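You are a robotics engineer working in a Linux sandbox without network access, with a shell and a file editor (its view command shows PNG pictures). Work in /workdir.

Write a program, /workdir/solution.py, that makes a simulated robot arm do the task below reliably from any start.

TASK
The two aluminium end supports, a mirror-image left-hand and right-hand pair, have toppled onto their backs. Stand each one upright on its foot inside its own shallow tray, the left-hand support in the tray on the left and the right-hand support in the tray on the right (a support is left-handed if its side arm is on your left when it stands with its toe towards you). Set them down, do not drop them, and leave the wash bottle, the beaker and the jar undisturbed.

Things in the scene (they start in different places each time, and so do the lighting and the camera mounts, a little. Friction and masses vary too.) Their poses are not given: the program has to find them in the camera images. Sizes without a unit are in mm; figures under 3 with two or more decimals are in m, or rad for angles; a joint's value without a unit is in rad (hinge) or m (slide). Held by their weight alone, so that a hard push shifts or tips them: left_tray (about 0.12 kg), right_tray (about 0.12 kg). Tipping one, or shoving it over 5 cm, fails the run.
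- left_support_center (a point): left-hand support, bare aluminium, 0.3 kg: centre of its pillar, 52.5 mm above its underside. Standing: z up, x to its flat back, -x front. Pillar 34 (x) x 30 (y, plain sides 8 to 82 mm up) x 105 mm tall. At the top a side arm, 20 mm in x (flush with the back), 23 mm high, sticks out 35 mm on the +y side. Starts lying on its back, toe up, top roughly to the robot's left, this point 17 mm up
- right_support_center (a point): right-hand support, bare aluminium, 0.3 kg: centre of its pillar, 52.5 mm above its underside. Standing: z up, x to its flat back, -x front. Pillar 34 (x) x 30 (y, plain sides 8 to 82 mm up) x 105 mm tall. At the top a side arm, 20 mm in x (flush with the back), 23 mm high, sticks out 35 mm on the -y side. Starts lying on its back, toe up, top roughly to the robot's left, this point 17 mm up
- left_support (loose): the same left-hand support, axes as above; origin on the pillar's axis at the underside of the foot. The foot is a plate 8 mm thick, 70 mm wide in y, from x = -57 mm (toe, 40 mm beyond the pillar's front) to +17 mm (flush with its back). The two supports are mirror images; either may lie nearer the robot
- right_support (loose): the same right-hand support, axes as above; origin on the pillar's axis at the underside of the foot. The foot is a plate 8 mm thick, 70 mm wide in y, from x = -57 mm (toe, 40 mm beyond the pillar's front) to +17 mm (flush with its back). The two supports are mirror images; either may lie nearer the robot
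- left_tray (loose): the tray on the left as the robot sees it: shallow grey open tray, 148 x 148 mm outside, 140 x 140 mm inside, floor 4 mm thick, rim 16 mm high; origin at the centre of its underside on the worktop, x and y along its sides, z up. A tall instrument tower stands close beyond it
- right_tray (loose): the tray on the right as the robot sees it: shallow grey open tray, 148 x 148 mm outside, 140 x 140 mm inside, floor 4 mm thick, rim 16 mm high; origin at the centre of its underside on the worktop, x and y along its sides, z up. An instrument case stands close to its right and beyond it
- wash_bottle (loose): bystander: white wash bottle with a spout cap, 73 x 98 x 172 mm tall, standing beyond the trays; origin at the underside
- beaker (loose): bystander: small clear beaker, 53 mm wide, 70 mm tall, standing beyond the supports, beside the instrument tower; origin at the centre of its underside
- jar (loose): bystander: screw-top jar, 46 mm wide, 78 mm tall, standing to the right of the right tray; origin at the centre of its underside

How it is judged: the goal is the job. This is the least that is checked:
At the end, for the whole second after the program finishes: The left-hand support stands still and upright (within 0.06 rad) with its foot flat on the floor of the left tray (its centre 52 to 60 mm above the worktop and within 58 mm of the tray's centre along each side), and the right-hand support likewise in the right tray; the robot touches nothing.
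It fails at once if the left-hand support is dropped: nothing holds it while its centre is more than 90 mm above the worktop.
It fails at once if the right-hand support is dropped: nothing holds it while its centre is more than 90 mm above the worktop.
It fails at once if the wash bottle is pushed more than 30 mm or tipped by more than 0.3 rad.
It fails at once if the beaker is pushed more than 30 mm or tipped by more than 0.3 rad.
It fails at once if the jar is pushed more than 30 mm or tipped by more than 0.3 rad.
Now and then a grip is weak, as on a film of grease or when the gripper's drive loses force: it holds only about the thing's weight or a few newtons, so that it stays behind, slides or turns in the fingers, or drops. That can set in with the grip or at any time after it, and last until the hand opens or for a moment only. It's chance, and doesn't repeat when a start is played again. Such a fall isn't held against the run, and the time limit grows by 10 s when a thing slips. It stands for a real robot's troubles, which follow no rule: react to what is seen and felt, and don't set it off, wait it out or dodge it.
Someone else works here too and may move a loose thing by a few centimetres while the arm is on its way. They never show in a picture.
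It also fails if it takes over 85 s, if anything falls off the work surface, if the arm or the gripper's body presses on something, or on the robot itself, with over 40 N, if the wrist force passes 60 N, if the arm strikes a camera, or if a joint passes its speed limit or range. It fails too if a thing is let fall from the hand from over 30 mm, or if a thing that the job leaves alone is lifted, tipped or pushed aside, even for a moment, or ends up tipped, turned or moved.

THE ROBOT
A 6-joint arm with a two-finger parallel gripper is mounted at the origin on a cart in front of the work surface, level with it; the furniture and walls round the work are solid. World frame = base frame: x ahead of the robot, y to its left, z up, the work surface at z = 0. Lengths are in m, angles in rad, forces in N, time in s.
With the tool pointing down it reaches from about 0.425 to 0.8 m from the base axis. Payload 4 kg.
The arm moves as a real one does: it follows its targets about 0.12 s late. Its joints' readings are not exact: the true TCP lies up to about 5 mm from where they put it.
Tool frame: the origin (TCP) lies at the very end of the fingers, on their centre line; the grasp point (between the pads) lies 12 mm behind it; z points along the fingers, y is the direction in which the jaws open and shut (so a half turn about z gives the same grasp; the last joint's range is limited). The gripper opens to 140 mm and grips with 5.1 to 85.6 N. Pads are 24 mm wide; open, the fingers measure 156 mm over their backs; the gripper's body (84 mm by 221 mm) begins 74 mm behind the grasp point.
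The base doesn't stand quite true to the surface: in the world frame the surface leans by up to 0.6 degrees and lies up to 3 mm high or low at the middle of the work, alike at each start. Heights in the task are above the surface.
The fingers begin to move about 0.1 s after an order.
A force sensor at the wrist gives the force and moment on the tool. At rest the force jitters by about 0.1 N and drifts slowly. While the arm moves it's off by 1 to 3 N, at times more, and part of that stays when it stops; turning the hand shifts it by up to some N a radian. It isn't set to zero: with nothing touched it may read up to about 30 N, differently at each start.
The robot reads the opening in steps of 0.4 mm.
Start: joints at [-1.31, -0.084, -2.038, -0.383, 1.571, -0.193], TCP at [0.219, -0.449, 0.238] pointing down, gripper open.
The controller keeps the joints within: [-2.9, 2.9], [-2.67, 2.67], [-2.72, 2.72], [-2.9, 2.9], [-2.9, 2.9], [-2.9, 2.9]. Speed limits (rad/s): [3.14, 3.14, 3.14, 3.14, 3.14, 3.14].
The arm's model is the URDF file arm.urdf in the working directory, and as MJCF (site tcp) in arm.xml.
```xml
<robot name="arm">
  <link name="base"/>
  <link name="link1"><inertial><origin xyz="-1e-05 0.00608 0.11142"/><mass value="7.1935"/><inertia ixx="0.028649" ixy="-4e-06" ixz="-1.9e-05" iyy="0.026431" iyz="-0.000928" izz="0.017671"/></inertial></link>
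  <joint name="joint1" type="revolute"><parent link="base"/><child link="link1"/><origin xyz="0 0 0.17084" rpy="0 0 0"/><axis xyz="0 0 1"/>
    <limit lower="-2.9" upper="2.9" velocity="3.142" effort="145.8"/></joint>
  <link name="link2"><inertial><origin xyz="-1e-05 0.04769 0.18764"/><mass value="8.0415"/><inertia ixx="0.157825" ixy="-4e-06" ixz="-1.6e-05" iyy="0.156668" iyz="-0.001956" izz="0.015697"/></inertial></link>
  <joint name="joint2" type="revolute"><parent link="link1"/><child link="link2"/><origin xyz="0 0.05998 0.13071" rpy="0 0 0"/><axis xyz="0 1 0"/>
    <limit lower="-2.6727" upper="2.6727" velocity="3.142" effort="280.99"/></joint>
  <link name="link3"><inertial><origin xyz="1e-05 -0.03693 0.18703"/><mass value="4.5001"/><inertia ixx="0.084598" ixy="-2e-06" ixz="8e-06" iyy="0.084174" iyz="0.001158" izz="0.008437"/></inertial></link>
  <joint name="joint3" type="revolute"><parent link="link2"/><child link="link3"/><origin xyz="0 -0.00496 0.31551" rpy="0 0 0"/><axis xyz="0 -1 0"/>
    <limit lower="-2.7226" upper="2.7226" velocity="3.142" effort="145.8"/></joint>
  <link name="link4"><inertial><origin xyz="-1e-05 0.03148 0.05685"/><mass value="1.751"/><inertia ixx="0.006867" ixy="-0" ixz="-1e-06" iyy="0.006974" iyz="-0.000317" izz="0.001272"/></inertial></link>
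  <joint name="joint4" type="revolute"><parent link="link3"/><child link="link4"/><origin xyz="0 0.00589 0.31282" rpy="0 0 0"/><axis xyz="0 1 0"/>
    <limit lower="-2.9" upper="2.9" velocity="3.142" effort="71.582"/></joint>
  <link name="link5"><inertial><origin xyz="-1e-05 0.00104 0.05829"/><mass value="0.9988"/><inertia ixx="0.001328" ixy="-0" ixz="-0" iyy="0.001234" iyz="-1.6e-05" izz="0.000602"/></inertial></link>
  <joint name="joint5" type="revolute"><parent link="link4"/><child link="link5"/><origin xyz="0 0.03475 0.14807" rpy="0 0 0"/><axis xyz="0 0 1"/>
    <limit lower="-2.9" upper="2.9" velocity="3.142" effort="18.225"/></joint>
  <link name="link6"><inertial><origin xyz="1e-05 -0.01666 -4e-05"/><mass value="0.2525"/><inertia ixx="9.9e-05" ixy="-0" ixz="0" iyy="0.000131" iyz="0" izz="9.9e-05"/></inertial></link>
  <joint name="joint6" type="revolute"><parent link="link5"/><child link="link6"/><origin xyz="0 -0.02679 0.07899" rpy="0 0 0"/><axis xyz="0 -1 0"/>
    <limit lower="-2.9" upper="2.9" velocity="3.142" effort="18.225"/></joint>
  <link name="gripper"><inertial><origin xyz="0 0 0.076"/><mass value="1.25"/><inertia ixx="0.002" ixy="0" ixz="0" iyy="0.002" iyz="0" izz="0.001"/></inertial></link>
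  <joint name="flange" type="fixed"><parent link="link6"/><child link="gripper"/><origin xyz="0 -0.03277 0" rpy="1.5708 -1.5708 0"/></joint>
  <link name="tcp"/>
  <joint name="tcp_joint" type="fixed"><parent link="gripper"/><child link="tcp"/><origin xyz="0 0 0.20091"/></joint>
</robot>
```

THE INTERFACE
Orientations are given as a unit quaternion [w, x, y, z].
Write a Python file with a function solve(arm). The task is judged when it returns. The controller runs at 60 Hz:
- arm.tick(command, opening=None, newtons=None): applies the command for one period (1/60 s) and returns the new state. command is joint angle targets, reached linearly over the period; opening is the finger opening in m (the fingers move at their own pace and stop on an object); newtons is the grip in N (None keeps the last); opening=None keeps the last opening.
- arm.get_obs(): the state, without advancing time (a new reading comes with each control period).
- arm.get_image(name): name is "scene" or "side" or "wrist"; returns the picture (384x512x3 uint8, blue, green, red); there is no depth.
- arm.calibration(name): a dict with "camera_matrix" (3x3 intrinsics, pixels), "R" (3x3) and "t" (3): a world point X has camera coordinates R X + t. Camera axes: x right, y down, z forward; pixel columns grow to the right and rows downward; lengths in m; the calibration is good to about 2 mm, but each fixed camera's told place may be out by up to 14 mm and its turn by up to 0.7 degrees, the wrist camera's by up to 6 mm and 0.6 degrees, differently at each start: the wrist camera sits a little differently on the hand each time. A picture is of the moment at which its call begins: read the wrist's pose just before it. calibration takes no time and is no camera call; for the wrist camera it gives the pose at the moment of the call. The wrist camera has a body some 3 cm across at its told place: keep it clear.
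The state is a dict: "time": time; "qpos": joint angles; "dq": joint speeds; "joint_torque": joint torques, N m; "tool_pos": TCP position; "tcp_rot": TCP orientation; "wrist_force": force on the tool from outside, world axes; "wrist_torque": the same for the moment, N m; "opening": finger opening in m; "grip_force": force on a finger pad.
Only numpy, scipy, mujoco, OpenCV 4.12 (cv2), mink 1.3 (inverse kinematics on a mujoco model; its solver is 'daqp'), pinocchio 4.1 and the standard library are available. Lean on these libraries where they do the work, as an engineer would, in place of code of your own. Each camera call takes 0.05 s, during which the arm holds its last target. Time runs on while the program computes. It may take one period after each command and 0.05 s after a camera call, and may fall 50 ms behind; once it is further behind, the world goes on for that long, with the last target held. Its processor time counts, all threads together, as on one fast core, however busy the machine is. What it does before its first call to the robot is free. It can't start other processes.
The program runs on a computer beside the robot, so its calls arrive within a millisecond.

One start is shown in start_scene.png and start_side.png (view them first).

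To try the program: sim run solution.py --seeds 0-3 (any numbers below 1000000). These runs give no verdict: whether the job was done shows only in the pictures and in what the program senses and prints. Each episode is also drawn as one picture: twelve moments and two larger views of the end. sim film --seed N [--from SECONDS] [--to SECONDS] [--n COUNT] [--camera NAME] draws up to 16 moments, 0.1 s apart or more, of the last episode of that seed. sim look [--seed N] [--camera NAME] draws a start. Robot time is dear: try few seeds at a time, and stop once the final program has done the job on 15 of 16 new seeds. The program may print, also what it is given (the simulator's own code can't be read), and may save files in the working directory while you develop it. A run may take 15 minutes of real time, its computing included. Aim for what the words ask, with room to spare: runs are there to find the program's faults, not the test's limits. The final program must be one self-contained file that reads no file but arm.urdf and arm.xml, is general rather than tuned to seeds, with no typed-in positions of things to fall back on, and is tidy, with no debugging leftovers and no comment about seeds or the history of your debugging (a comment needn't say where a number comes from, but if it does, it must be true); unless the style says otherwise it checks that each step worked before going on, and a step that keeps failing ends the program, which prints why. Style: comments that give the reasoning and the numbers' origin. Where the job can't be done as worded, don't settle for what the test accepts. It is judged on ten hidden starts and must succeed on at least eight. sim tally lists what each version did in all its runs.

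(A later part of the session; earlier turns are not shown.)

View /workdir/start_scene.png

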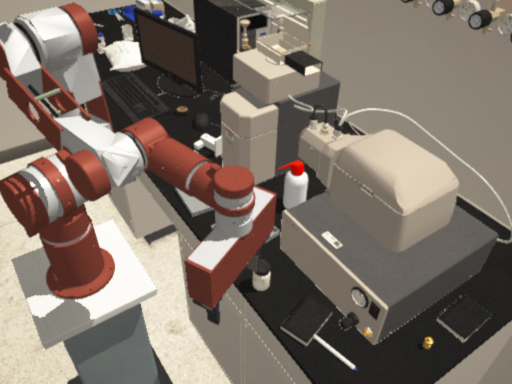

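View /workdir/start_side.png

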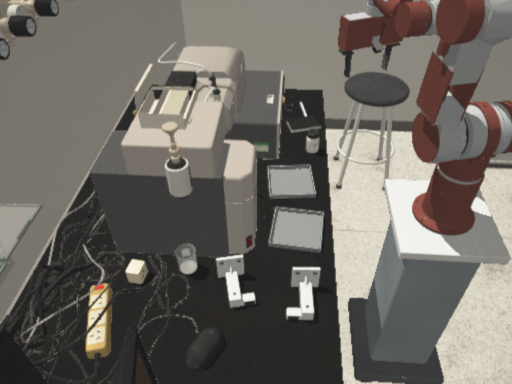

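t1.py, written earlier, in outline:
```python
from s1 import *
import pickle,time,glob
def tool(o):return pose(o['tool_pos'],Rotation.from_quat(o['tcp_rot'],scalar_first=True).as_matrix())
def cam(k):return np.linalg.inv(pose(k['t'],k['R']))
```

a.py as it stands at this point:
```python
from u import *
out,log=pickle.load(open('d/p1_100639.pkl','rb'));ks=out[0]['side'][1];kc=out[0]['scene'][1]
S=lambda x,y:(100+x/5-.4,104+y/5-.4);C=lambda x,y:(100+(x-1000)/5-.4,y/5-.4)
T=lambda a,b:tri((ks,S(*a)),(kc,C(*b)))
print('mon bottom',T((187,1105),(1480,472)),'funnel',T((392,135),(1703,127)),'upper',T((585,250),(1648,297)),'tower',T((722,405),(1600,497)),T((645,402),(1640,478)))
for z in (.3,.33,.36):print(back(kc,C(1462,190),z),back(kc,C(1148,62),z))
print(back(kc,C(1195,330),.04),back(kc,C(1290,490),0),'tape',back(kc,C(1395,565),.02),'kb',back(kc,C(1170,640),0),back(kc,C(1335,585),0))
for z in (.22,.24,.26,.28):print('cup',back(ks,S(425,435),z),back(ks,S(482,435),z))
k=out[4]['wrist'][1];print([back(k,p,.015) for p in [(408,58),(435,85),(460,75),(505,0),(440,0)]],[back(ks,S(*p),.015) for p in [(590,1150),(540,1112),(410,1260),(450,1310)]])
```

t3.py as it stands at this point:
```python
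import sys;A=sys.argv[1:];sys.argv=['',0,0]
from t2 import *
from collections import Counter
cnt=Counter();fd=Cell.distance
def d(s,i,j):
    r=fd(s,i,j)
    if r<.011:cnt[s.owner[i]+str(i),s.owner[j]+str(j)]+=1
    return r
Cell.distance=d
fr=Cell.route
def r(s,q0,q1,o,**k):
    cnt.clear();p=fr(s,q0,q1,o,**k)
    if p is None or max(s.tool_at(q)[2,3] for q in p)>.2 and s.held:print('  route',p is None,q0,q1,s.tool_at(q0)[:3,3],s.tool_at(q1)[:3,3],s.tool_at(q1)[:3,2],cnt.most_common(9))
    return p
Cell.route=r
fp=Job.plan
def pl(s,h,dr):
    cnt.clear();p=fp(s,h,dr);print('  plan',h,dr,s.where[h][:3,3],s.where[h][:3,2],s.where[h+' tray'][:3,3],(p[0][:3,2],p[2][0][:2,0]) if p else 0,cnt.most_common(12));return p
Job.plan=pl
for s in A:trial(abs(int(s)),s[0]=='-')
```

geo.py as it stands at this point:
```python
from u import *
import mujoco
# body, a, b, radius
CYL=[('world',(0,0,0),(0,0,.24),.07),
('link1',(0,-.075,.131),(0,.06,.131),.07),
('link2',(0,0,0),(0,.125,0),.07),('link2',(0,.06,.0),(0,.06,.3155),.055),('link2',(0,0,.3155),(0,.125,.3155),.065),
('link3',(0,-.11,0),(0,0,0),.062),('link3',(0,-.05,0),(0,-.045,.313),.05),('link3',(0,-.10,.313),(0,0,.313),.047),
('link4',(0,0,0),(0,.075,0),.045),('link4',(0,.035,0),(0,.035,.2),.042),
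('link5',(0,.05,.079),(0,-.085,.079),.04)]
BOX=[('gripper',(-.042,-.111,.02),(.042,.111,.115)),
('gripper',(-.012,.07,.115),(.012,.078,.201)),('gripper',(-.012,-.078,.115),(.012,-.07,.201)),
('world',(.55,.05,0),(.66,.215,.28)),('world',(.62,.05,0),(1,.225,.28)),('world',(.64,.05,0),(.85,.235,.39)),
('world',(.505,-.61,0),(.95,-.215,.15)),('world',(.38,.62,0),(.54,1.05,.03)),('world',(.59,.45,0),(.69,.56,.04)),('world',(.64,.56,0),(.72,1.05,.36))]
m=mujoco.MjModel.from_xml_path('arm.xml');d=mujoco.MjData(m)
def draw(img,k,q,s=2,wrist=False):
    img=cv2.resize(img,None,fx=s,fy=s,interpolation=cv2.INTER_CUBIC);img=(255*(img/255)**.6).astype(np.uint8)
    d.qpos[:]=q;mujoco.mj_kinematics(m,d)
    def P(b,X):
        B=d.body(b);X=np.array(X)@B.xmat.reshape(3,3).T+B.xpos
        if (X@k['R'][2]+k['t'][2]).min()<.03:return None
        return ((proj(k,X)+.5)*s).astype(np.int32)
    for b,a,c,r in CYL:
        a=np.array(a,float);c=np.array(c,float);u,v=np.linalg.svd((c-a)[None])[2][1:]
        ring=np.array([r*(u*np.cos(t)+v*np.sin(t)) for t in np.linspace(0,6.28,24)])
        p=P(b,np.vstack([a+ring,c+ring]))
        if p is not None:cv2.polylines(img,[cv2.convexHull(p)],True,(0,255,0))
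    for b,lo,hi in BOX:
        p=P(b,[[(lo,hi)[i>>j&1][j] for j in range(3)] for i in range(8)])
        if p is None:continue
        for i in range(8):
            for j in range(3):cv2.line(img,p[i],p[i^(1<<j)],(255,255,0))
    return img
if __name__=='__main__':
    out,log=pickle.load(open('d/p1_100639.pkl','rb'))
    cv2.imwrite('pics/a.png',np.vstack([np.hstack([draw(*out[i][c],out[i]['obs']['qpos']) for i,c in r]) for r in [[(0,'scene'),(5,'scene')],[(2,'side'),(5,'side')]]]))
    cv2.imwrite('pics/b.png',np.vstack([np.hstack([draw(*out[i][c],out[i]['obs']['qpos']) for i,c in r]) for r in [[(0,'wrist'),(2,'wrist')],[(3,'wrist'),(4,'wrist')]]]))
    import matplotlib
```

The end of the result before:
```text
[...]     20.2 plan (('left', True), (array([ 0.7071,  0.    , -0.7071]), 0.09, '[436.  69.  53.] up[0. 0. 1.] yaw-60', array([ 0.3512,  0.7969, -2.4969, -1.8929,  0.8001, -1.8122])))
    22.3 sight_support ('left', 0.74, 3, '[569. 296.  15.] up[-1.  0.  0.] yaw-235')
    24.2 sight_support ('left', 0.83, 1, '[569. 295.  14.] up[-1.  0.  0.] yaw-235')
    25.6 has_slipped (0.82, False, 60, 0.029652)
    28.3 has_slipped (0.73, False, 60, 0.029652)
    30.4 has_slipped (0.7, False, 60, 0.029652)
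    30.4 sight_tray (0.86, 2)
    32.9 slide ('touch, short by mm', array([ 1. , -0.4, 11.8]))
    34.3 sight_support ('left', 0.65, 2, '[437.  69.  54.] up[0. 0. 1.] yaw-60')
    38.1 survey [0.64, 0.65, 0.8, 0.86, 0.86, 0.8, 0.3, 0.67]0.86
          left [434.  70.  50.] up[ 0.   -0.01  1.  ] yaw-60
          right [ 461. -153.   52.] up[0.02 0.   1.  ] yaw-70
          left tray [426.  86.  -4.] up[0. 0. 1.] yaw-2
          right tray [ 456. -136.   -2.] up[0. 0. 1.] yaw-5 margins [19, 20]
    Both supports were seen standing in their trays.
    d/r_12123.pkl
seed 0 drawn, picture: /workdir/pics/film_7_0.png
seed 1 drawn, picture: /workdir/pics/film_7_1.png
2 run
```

```bash
cd /workdir; cat > v.py <<'E'
import sys,pickle,cv2,numpy as np
I=[]
for a in sys.argv[1:]:
    f,lo,hi=(a.split(':')+['0','99'])[:3] if a.count(':')!=1 else a.split(':')+['99']
    R=pickle.load(open(f'd/r_{f}.pkl','rb'))
    for n,o,k,im in R['looks']:
        if n=='wrist' and float(lo)<=o['time']<=float(hi):
            im=im.copy();cv2.putText(im,'%s %.1f'%(f,o['time']),(5,378),0,.6,(0,255,255),1);I.append(im)
I+=[I[0]*0]*(-len(I)%4)
cv2.imwrite('pics/a.png',np.vstack([np.hstack(I[i:i+4]) for i in range(0,len(I),4)]))
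E
python3 v.py 44601:3 12123:8; python3 - <<'E'
import pickle,numpy as np
np.set_printoptions(precision=3,suppress=True)
for f,a,b,s in(('44601',9.3,10.7,4),('12123',18.1,19.4,3)):
  for o in pickle.load(open(f'd/r_{f}.pkl','rb'))['ticks'][::s]:
    if a<o['time']<b:print(round(o['time'],2),o['tool_pos'][2].round(4),o['wrist_force'],o['wrist_torque'],round(o['grip_force']),o['opening'])
E
```

View /workdir/pics/a.png

View /workdir/pics/film_7_1.png

```text
9.33 0.0168 [  2.575   0.236 -11.607] [1.155 0.414 0.066] 0 0.090015
9.4 0.0169 [  2.405   0.159 -11.324] [1.149 0.421 0.064] 0 0.090015
9.47 0.017 [  2.421   0.196 -11.333] [1.15  0.415 0.066] 0 0.08260200000000001
9.53 0.0169 [  2.658   0.068 -11.883] [1.155 0.421 0.057] 0 0.069541
9.6 0.0169 [  2.703  -0.085 -11.193] [1.145 0.417 0.065] 0 0.055068000000000006
9.67 0.017 [  2.192  -0.044 -11.359] [1.147 0.413 0.068] 0 0.040242
9.73 0.0169 [  1.925   0.233 -11.314] [1.173 0.365 0.029] 60 0.029652
9.8 0.0169 [  2.31    0.027 -11.803] [1.193 0.361 0.036] 60 0.029652
9.87 0.0169 [  2.237  -0.113 -11.843] [1.204 0.359 0.051] 60 0.029652
9.93 0.0169 [  2.286  -0.048 -11.789] [1.204 0.336 0.072] 60 0.029652
10.0 0.0169 [  2.387  -0.17  -11.661] [1.203 0.366 0.041] 60 0.029652
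10.07 0.0169 [  3.549   0.81  -13.61 ] [1.447 0.342 0.19 ] 60 0.029652
10.13 0.0179 [  2.864   0.36  -17.862] [1.728 0.763 0.031] 60 0.029652
10.2 0.0226 [  1.39    0.819 -17.252] [1.706 0.778 0.002] 60 0.029652
10.27 0.0302 [  1.39   -0.035 -15.547] [1.612 0.644 0.086] 60 0.029652
10.33 0.0372 [  3.52   -0.038 -15.069] [1.581 0.607 0.107] 60 0.029652
10.4 0.0424 [  1.908   0.815 -14.107] [1.573 0.657 0.067] 60 0.029652
10.47 0.0454 [  3.255   1.125 -13.971] [1.563 0.609 0.095] 60 0.029652
10.53 0.0455 [  2.997   0.18  -14.325] [1.583 0.637 0.088] 60 0.029652
10.6 0.0443 [  2.814  -0.2   -15.431] [1.653 0.728 0.047] 60 0.029652
18.13 0.0416 [ 0.179 -5.625 -5.121] [1.428 0.49  0.015] 60 0.029652
18.18 0.0411 [ 0.326 -5.86  -4.821] [1.433 0.488 0.016] 60 0.029652
18.23 0.0406 [ 0.053 -6.06  -4.849] [1.433 0.49  0.008] 60 0.029652
18.28 0.0401 [ 0.395 -5.779 -4.8  ] [1.428 0.492 0.011] 60 0.029652
18.33 0.0396 [ 0.662 -6.034 -5.247] [1.43  0.494 0.011] 60 0.029652
18.38 0.039 [ 0.175 -5.797 -4.906] [1.432 0.497 0.013] 60 0.029652
18.43 0.0389 [-0.267 -5.743 -3.654] [ 1.229  0.407 -0.023] 60 0.029652
18.48 0.0388 [-0.498 -5.54  -2.041] [ 1.06   0.296 -0.01 ] 60 0.029652
18.53 0.0388 [-0.71  -5.179 -0.142] [ 0.865  0.216 -0.026] 60 0.029652
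18.58 0.0387 [-0.708 -4.842  1.173] [ 0.623  0.096 -0.023] 60 0.029652
18.63 0.0387 [-0.525 -4.491  2.869] [ 0.396 -0.007 -0.021] 60 0.029652
18.68 0.0387 [-0.383 -4.927  2.642] [ 0.4   -0.002 -0.029] 60 0.029652
18.73 0.0387 [ 0.094 -5.735  2.272] [ 0.338 -0.102  0.024] 60 0.029652
18.78 0.0387 [ 0.528 -5.988  2.187] [ 0.249 -0.229  0.093] 60 0.029652
18.83 0.0387 [ 1.037 -6.516  2.181] [ 0.12  -0.327  0.111] 60 0.029652
18.88 0.0387 [ 1.375 -6.845  2.645] [ 0.049 -0.374  0.118] 60 0.029652
18.93 0.0384 [ 0.139 -8.031  2.268] [ 0.598  0.27  -0.044] 0 0.030711000000000002
18.98 0.0361 [-0.779 -5.08  -3.363] [ 1.071  0.403 -0.014] 0 0.037418
19.03 0.0364 [-0.191 -6.001 -1.05 ] [0.916 0.309 0.003] 0 0.046949000000000005
19.08 0.0362 [ 0.481 -6.486 -2.473] [0.975 0.337 0.009] 0 0.055068000000000006
19.13 0.0361 [ 0.067 -6.204 -2.719] [1.013 0.354 0.009] 0 0.058245000000000005
19.18 0.0365 [-0.079 -6.188 -1.856] [0.956 0.31  0.016] 0 0.059304
19.23 0.0364 [ 0.298 -6.277 -2.537] [ 0.988  0.357 -0.006] 0 0.059657
19.28 0.0367 [ 0.641 -5.736 -2.34 ] [0.981 0.33  0.018] 0 0.06001
19.33 0.0369 [ 0.288 -6.098 -2.396] [0.993 0.338 0.014] 0 0.06001
19.38 0.0376 [ 1.148 -6.739 -2.954] [0.977 0.326 0.016] 0 0.06001
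```

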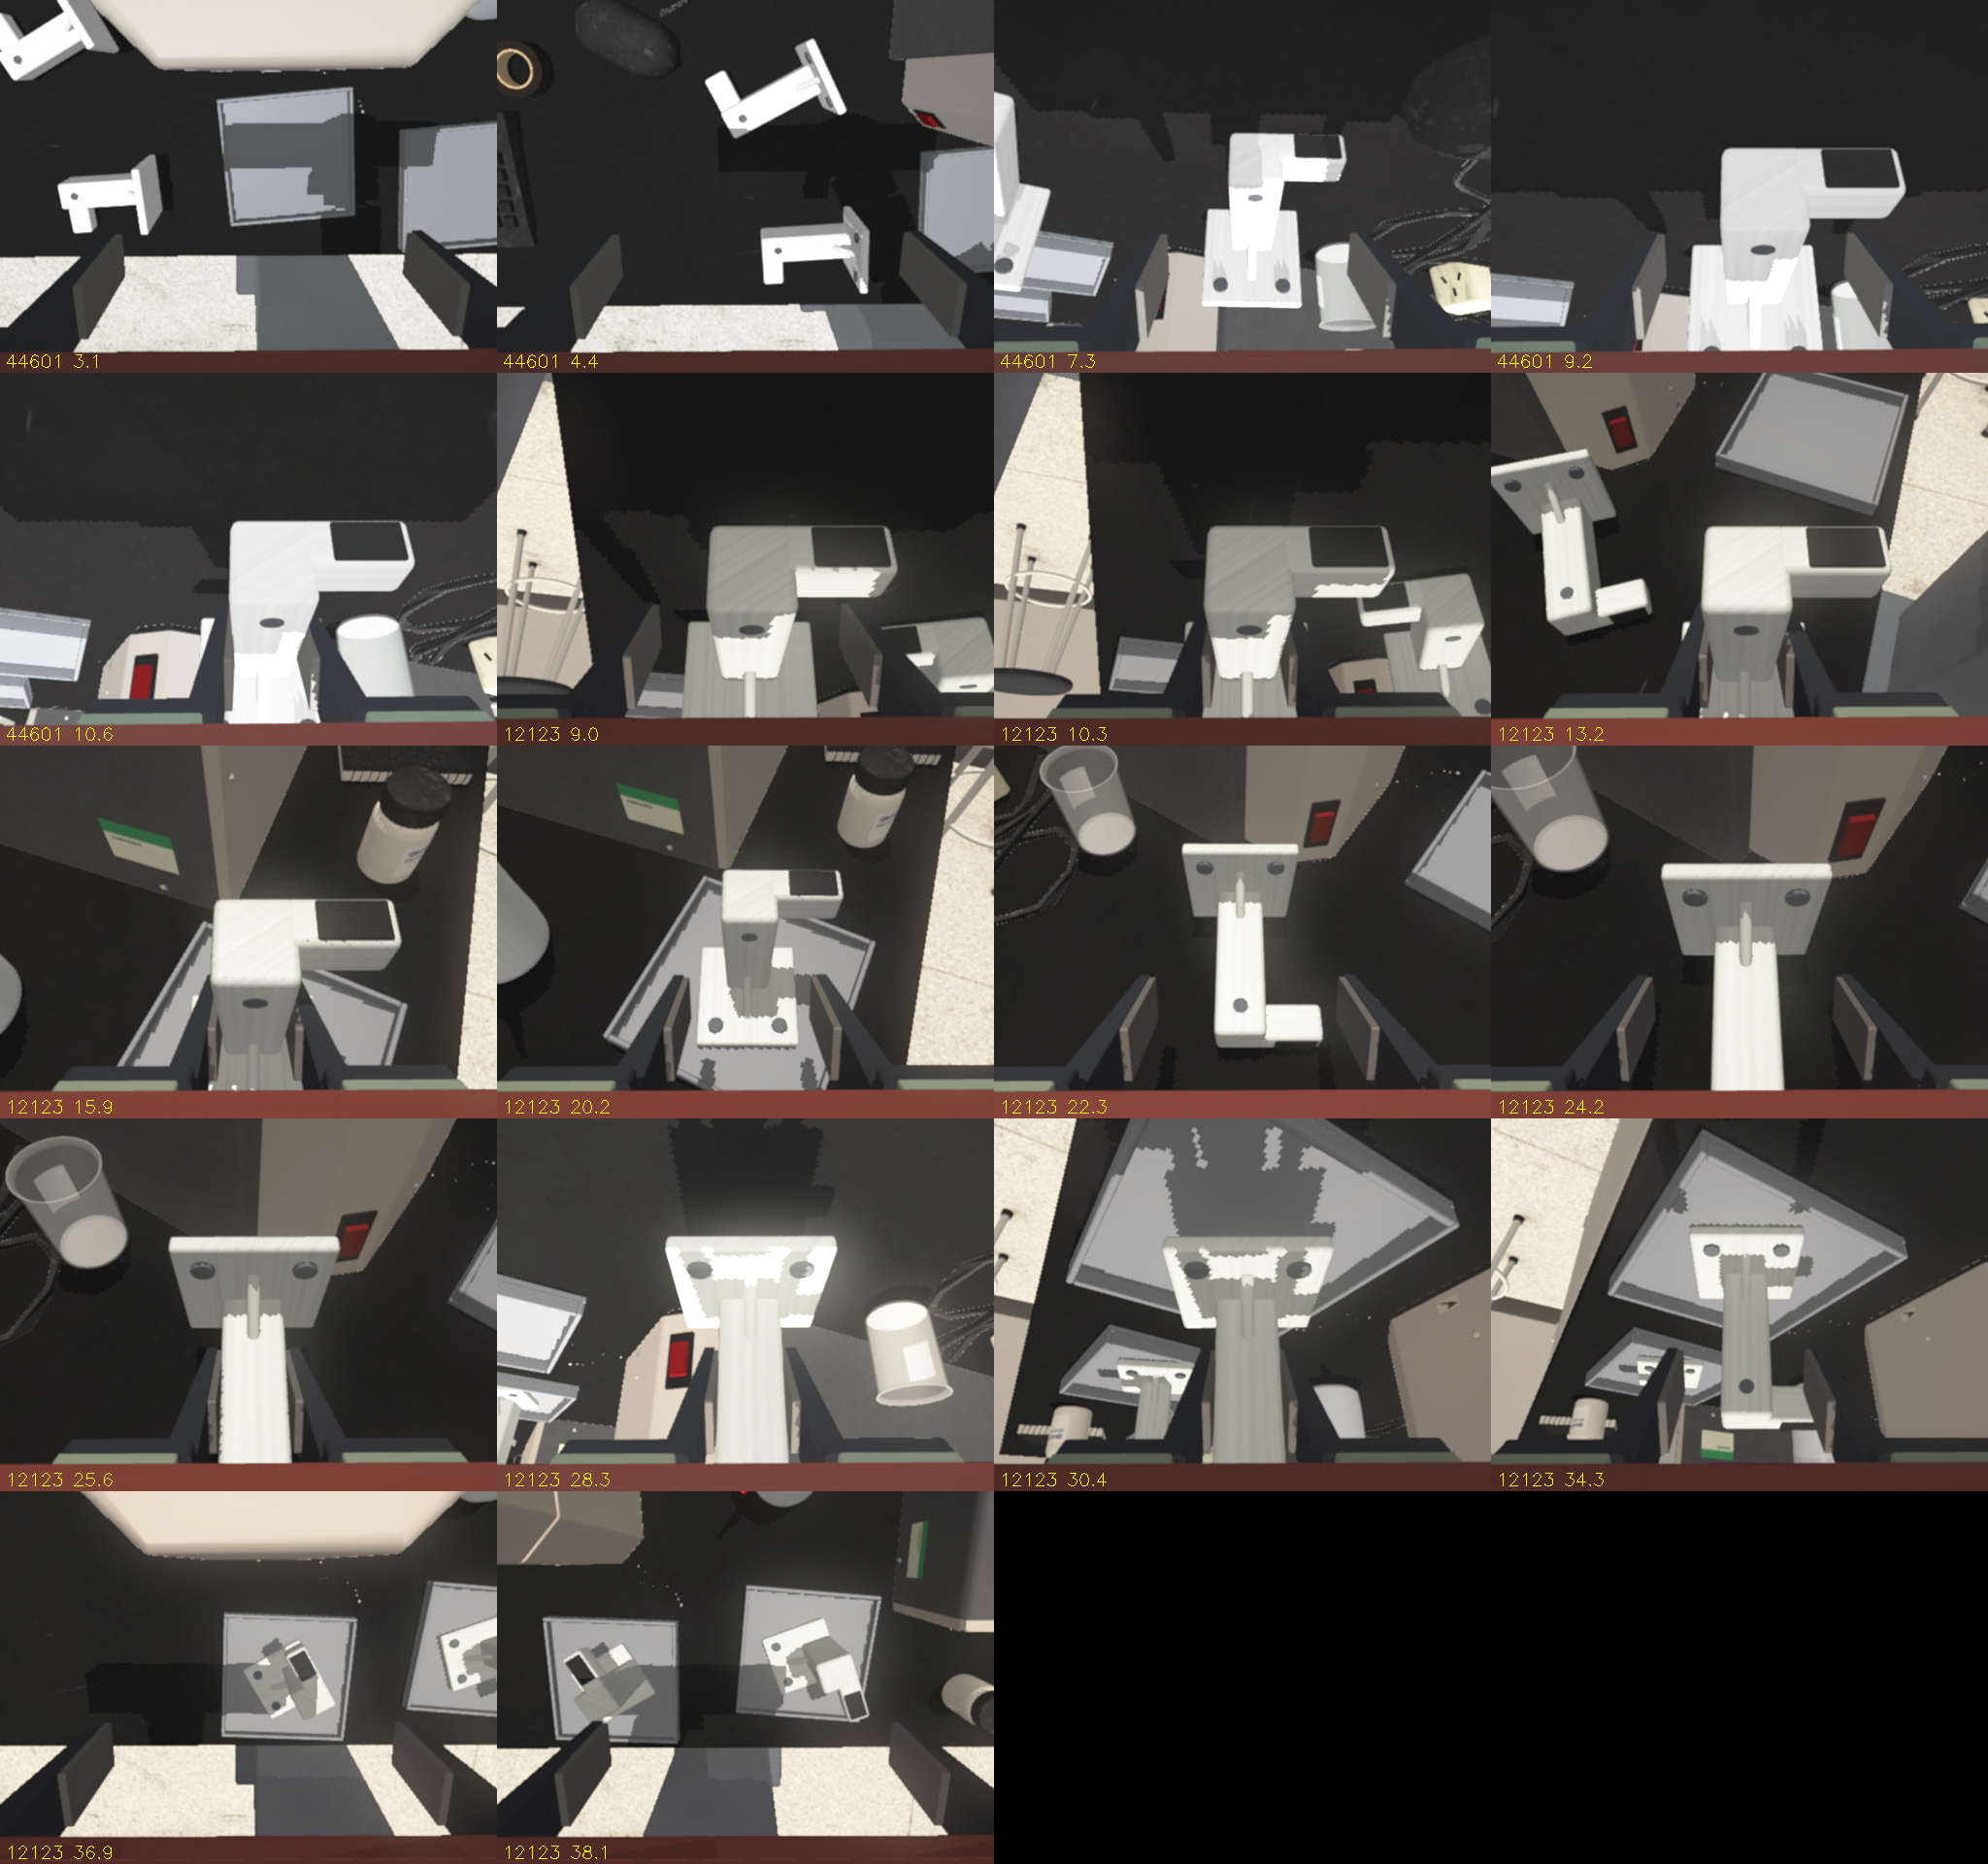

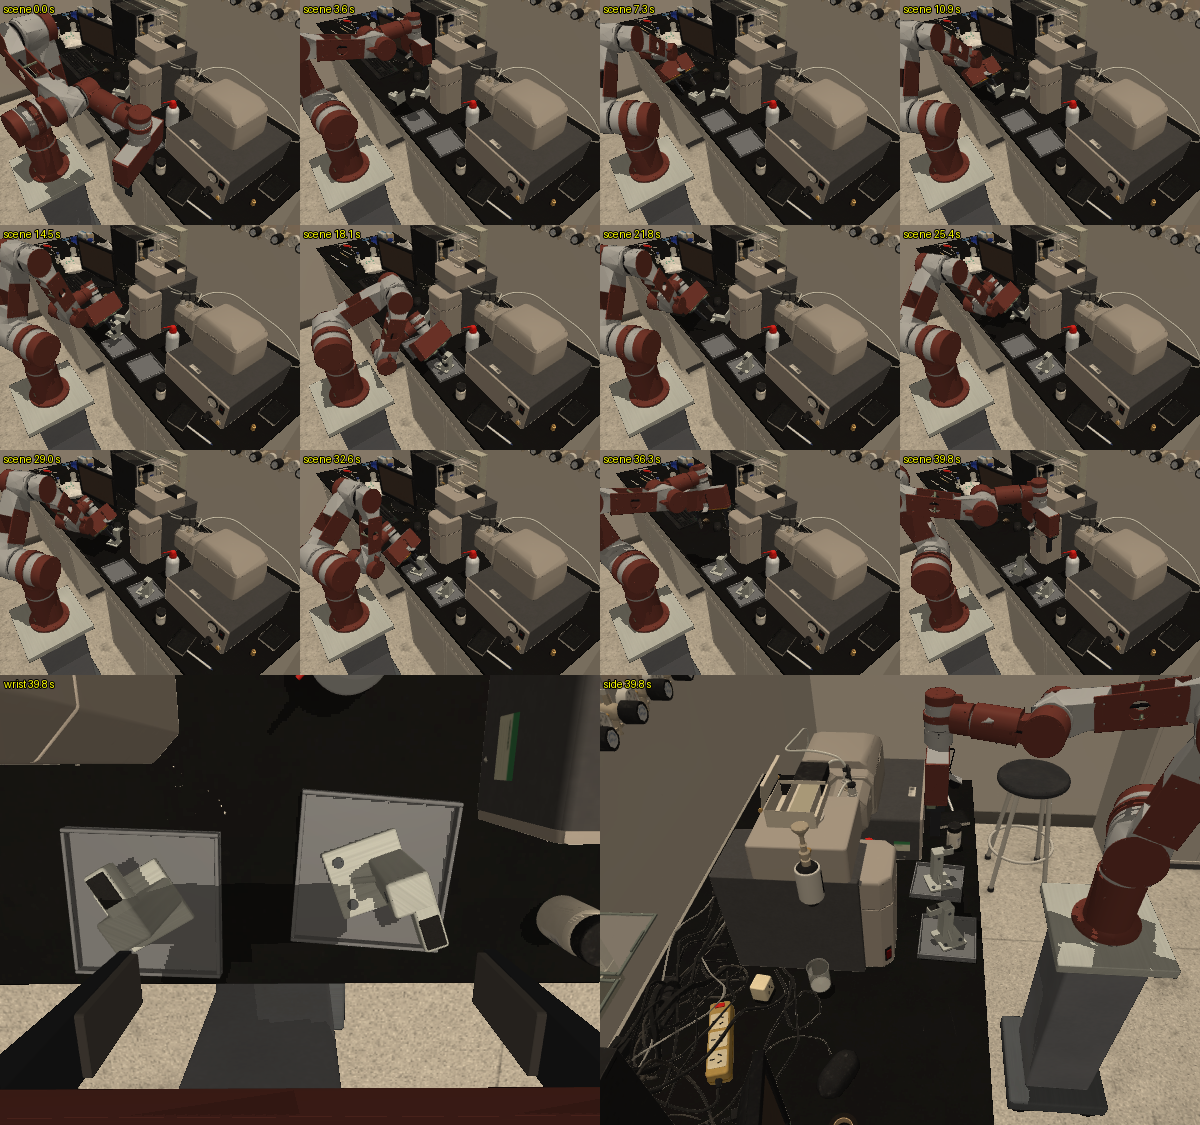

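```bash
cd /workdir; cat > a.py <<'E'
from t1 import *
R=pickle.load(open('d/r_12123.pkl','rb'));out=[]
for t,h,T,planes in[(22.3,'left',pose((.569,.296,-.002),turn('z',.61))@ON_BACK,'ft'),(34.3,'left',pose((.437,.069,.054),turn('z',-1.047)),'ft'),(20.2,'right',pose((.463,-.155,.051),turn('z',-1.24)),'ftp')]:
    n,o,k,im=min(R['looks'],key=lambda l:abs(l[1]['time']-t));v=View(im,R['K'],tool(o)@R['mount'])
    s,T=refine(SUPPORT_SHAPES[h],[v],T,FLAT,rounds=12)
    for p in planes:
        # 4 px per mm; columns y -60..60 ; rows x -60..60 or z 0..120
        A={'f':[[0,0,-17],[.25,0,-60],[0,.25,-52.5]],'t':[[0,.25,-60],[.25,0,-60],[0,0,-44.5]],'p':[[0,.25,-60],[.25,0,-60],[0,0,52.5]]}[p]
        H=v.P@T@np.vstack([np.array(A)/1000,[0,0,1]]);w=cv2.warpPerspective(im,H,(480,480),flags=cv2.WARP_INVERSE_MAP|cv2.INTER_CUBIC)
        w[::40,::3]=(0,0,255);w[::3,::40]=(0,0,255);out.append(w)
out.append(out[0]*0);cv2.imwrite('pics/a.png',np.vstack([np.hstack(out[:4]),np.hstack(out[4:])]))
E
python3 a.py; OPENBLAS_NUM_THREADS=1 python3 t3.py 49 87 106
```

View /workdir/pics/a.png

```text
  plan right True [0.604 0.346 0.017] [-0.197  0.981  0.   ] [ 0.454 -0.112  0.   ] (array([ 0.94 ,  0.   , -0.342]), array([ 0.174, -0.985])) [(('finger a11', 'worktop24'), 14), (('finger b12', 'worktop24'), 14), (('gripper9', 'furniture22'), 12), (('gripper9', 'jar43'), 7), (('link58', 'jar43'), 5), (('gripper9', 'furniture19'), 5), (('gripper9', 'mouse23'), 4), (('link58', 'furniture15'), 4), (('gripper9', 'wash bottle41'), 4), (('link47', 'furniture15'), 3), (('link58', 'furniture16'), 3), (('finger b12', 'right30'), 2)]
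  route True [ 0.447  0.344 -1.513 -0.286  1.571  0.447] [ 0.529  0.831 -1.255 -0.397  1.241 -1.22 ] [0.53 0.36 0.25] [0.6   0.364 0.089] [ 0.067 -0.335 -0.94 ] [(('gripper9', 'furniture18'), 17), (('gripper9', 'furniture17'), 1)]
49 left FAIL no clear route 0 t 0.0 cpu 0.1 held zmax 0.000 xmin 1.000 
  plan right True [0.606 0.29  0.017] [0.062 0.998 0.   ] [ 0.444 -0.124  0.   ] 0 [(('finger a11', 'worktop24'), 20), (('finger b12', 'worktop24'), 20), (('gripper9', 'beaker42'), 12), (('link58', 'furniture17'), 8), (('finger b12', 'beaker42'), 6), (('finger a11', 'beaker42'), 6), (('gripper10', 'furniture15'), 4), (('gripper10', 'furniture16'), 4), (('link47', 'furniture15'), 4), (('link58', 'furniture15'), 4), (('link58', 'furniture16'), 4), (('gripper9', 'furniture15'), 4)]
  plan left True [0.415 0.314 0.017] [-0.141  0.99   0.   ] [0.447 0.107 0.   ] (array([ 0.707,  0.   , -0.707]), array([ 0.643, -0.766])) [(('gripper9', 'furniture15'), 15), (('gripper9', 'furniture16'), 6), (('link35', 'base13'), 3), (('link47', 'furniture15'), 3), (('link58', 'furniture15'), 3), (('finger a11', 'worktop24'), 2), (('finger b12', 'worktop24'), 2), (('link34', 'base13'), 2), (('link35', 'link10'), 2), (('link58', 'link34'), 1), (('link34', 'link10'), 1), (('link58', 'furniture16'), 1)]
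  plan right True [0.606 0.29  0.017] [0.062 0.998 0.   ] [ 0.444 -0.124  0.   ] 0 [(('finger a11', 'worktop24'), 20), (('finger b12', 'worktop24'), 20), (('gripper9', 'beaker42'), 12), (('link58', 'furniture17'), 8), (('finger b12', 'beaker42'), 6), (('finger a11', 'beaker42'), 6), (('gripper10', 'furniture15'), 4), (('gripper10', 'furniture16'), 4), (('link47', 'furniture15'), 4), (('link58', 'furniture15'), 4), (('link58', 'furniture16'), 4), (('gripper9', 'furniture15'), 4)]
  plan right False [0.606 0.29  0.017] [0.062 0.998 0.   ] [ 0.444 -0.124  0.   ] 0 [(('finger a11', 'worktop24'), 20), (('finger b12', 'worktop24'), 20), (('gripper9', 'beaker42'), 12), (('link58', 'furniture17'), 8), (('finger b12', 'beaker42'), 6), (('finger a11', 'beaker42'), 6), (('gripper10', 'furniture15'), 4), (('gripper10', 'furniture16'), 4), (('link47', 'furniture15'), 4), (('link58', 'furniture15'), 4), (('link58', 'furniture16'), 4), (('gripper9', 'furniture15'), 4)]
87 left FAIL no grasp has room 1 t 12.8 cpu 0.2 held zmax 0.091 xmin 0.417 
  plan right True [0.588 0.296 0.017] [-0.629  0.778  0.   ] [ 0.442 -0.097  0.   ] (array([ 0.707,  0.   , -0.707]), array([ 0.174, -0.985])) [(('gripper9', 'wash bottle41'), 13), (('gripper9', 'furniture19'), 12), (('gripper10', 'furniture19'), 5), (('link58', 'wash bottle41'), 5), (('gripper10', 'wash bottle41'), 5), (('link58', 'furniture15'), 5), (('gripper10', 'jar43'), 4), (('link58', 'furniture19'), 4), (('link58', 'furniture16'), 3), (('gripper10', 'furniture15'), 3), (('finger a11', 'worktop24'), 2), (('finger b12', 'worktop24'), 2)]
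  route True [ 0.579  0.97  -1.668 -1.167  0.79   1.429] [ 0.56   0.865 -1.21  -0.144  0.856 -1.05 ] [0.597 0.286 0.045] [0.597 0.286 0.091] [ 0.123 -0.696 -0.707] [(('right29', 'furniture16'), 6)]
  plan left True [0.4   0.289 0.017] [0.056 0.998 0.   ] [0.474 0.062 0.   ] (array([ 0.707,  0.   , -0.707]), array([0.342, 0.94 ])) [(('gripper9', 'furniture15'), 17), (('gripper9', 'furniture16'), 9), (('link58', 'furniture15'), 5), (('link47', 'furniture15'), 4), (('link58', 'furniture16'), 4), (('gripper9', 'wash bottle41'), 3), (('link58', 'furniture17'), 3), (('gripper10', 'furniture15'), 3), (('finger a11', 'worktop24'), 2), (('finger b12', 'worktop24'), 2), (('gripper9', 'right28'), 2), (('link58', 'wash bottle41'), 2)]
  route False [ 0.029  0.881 -2.474 -2.139  2.288 -1.059] [-0.441  0.458 -2.519 -1.315  2.352 -1.7  ] [0.45  0.28  0.091] [0.481 0.082 0.071] [ 0.242  0.664 -0.707] [(('gripper9', 'furniture15'), 141), (('link35', 'link10'), 1)]
106 left ok 2 t 28.6 cpu 1.4 held zmax 0.241 xmin 0.399
```

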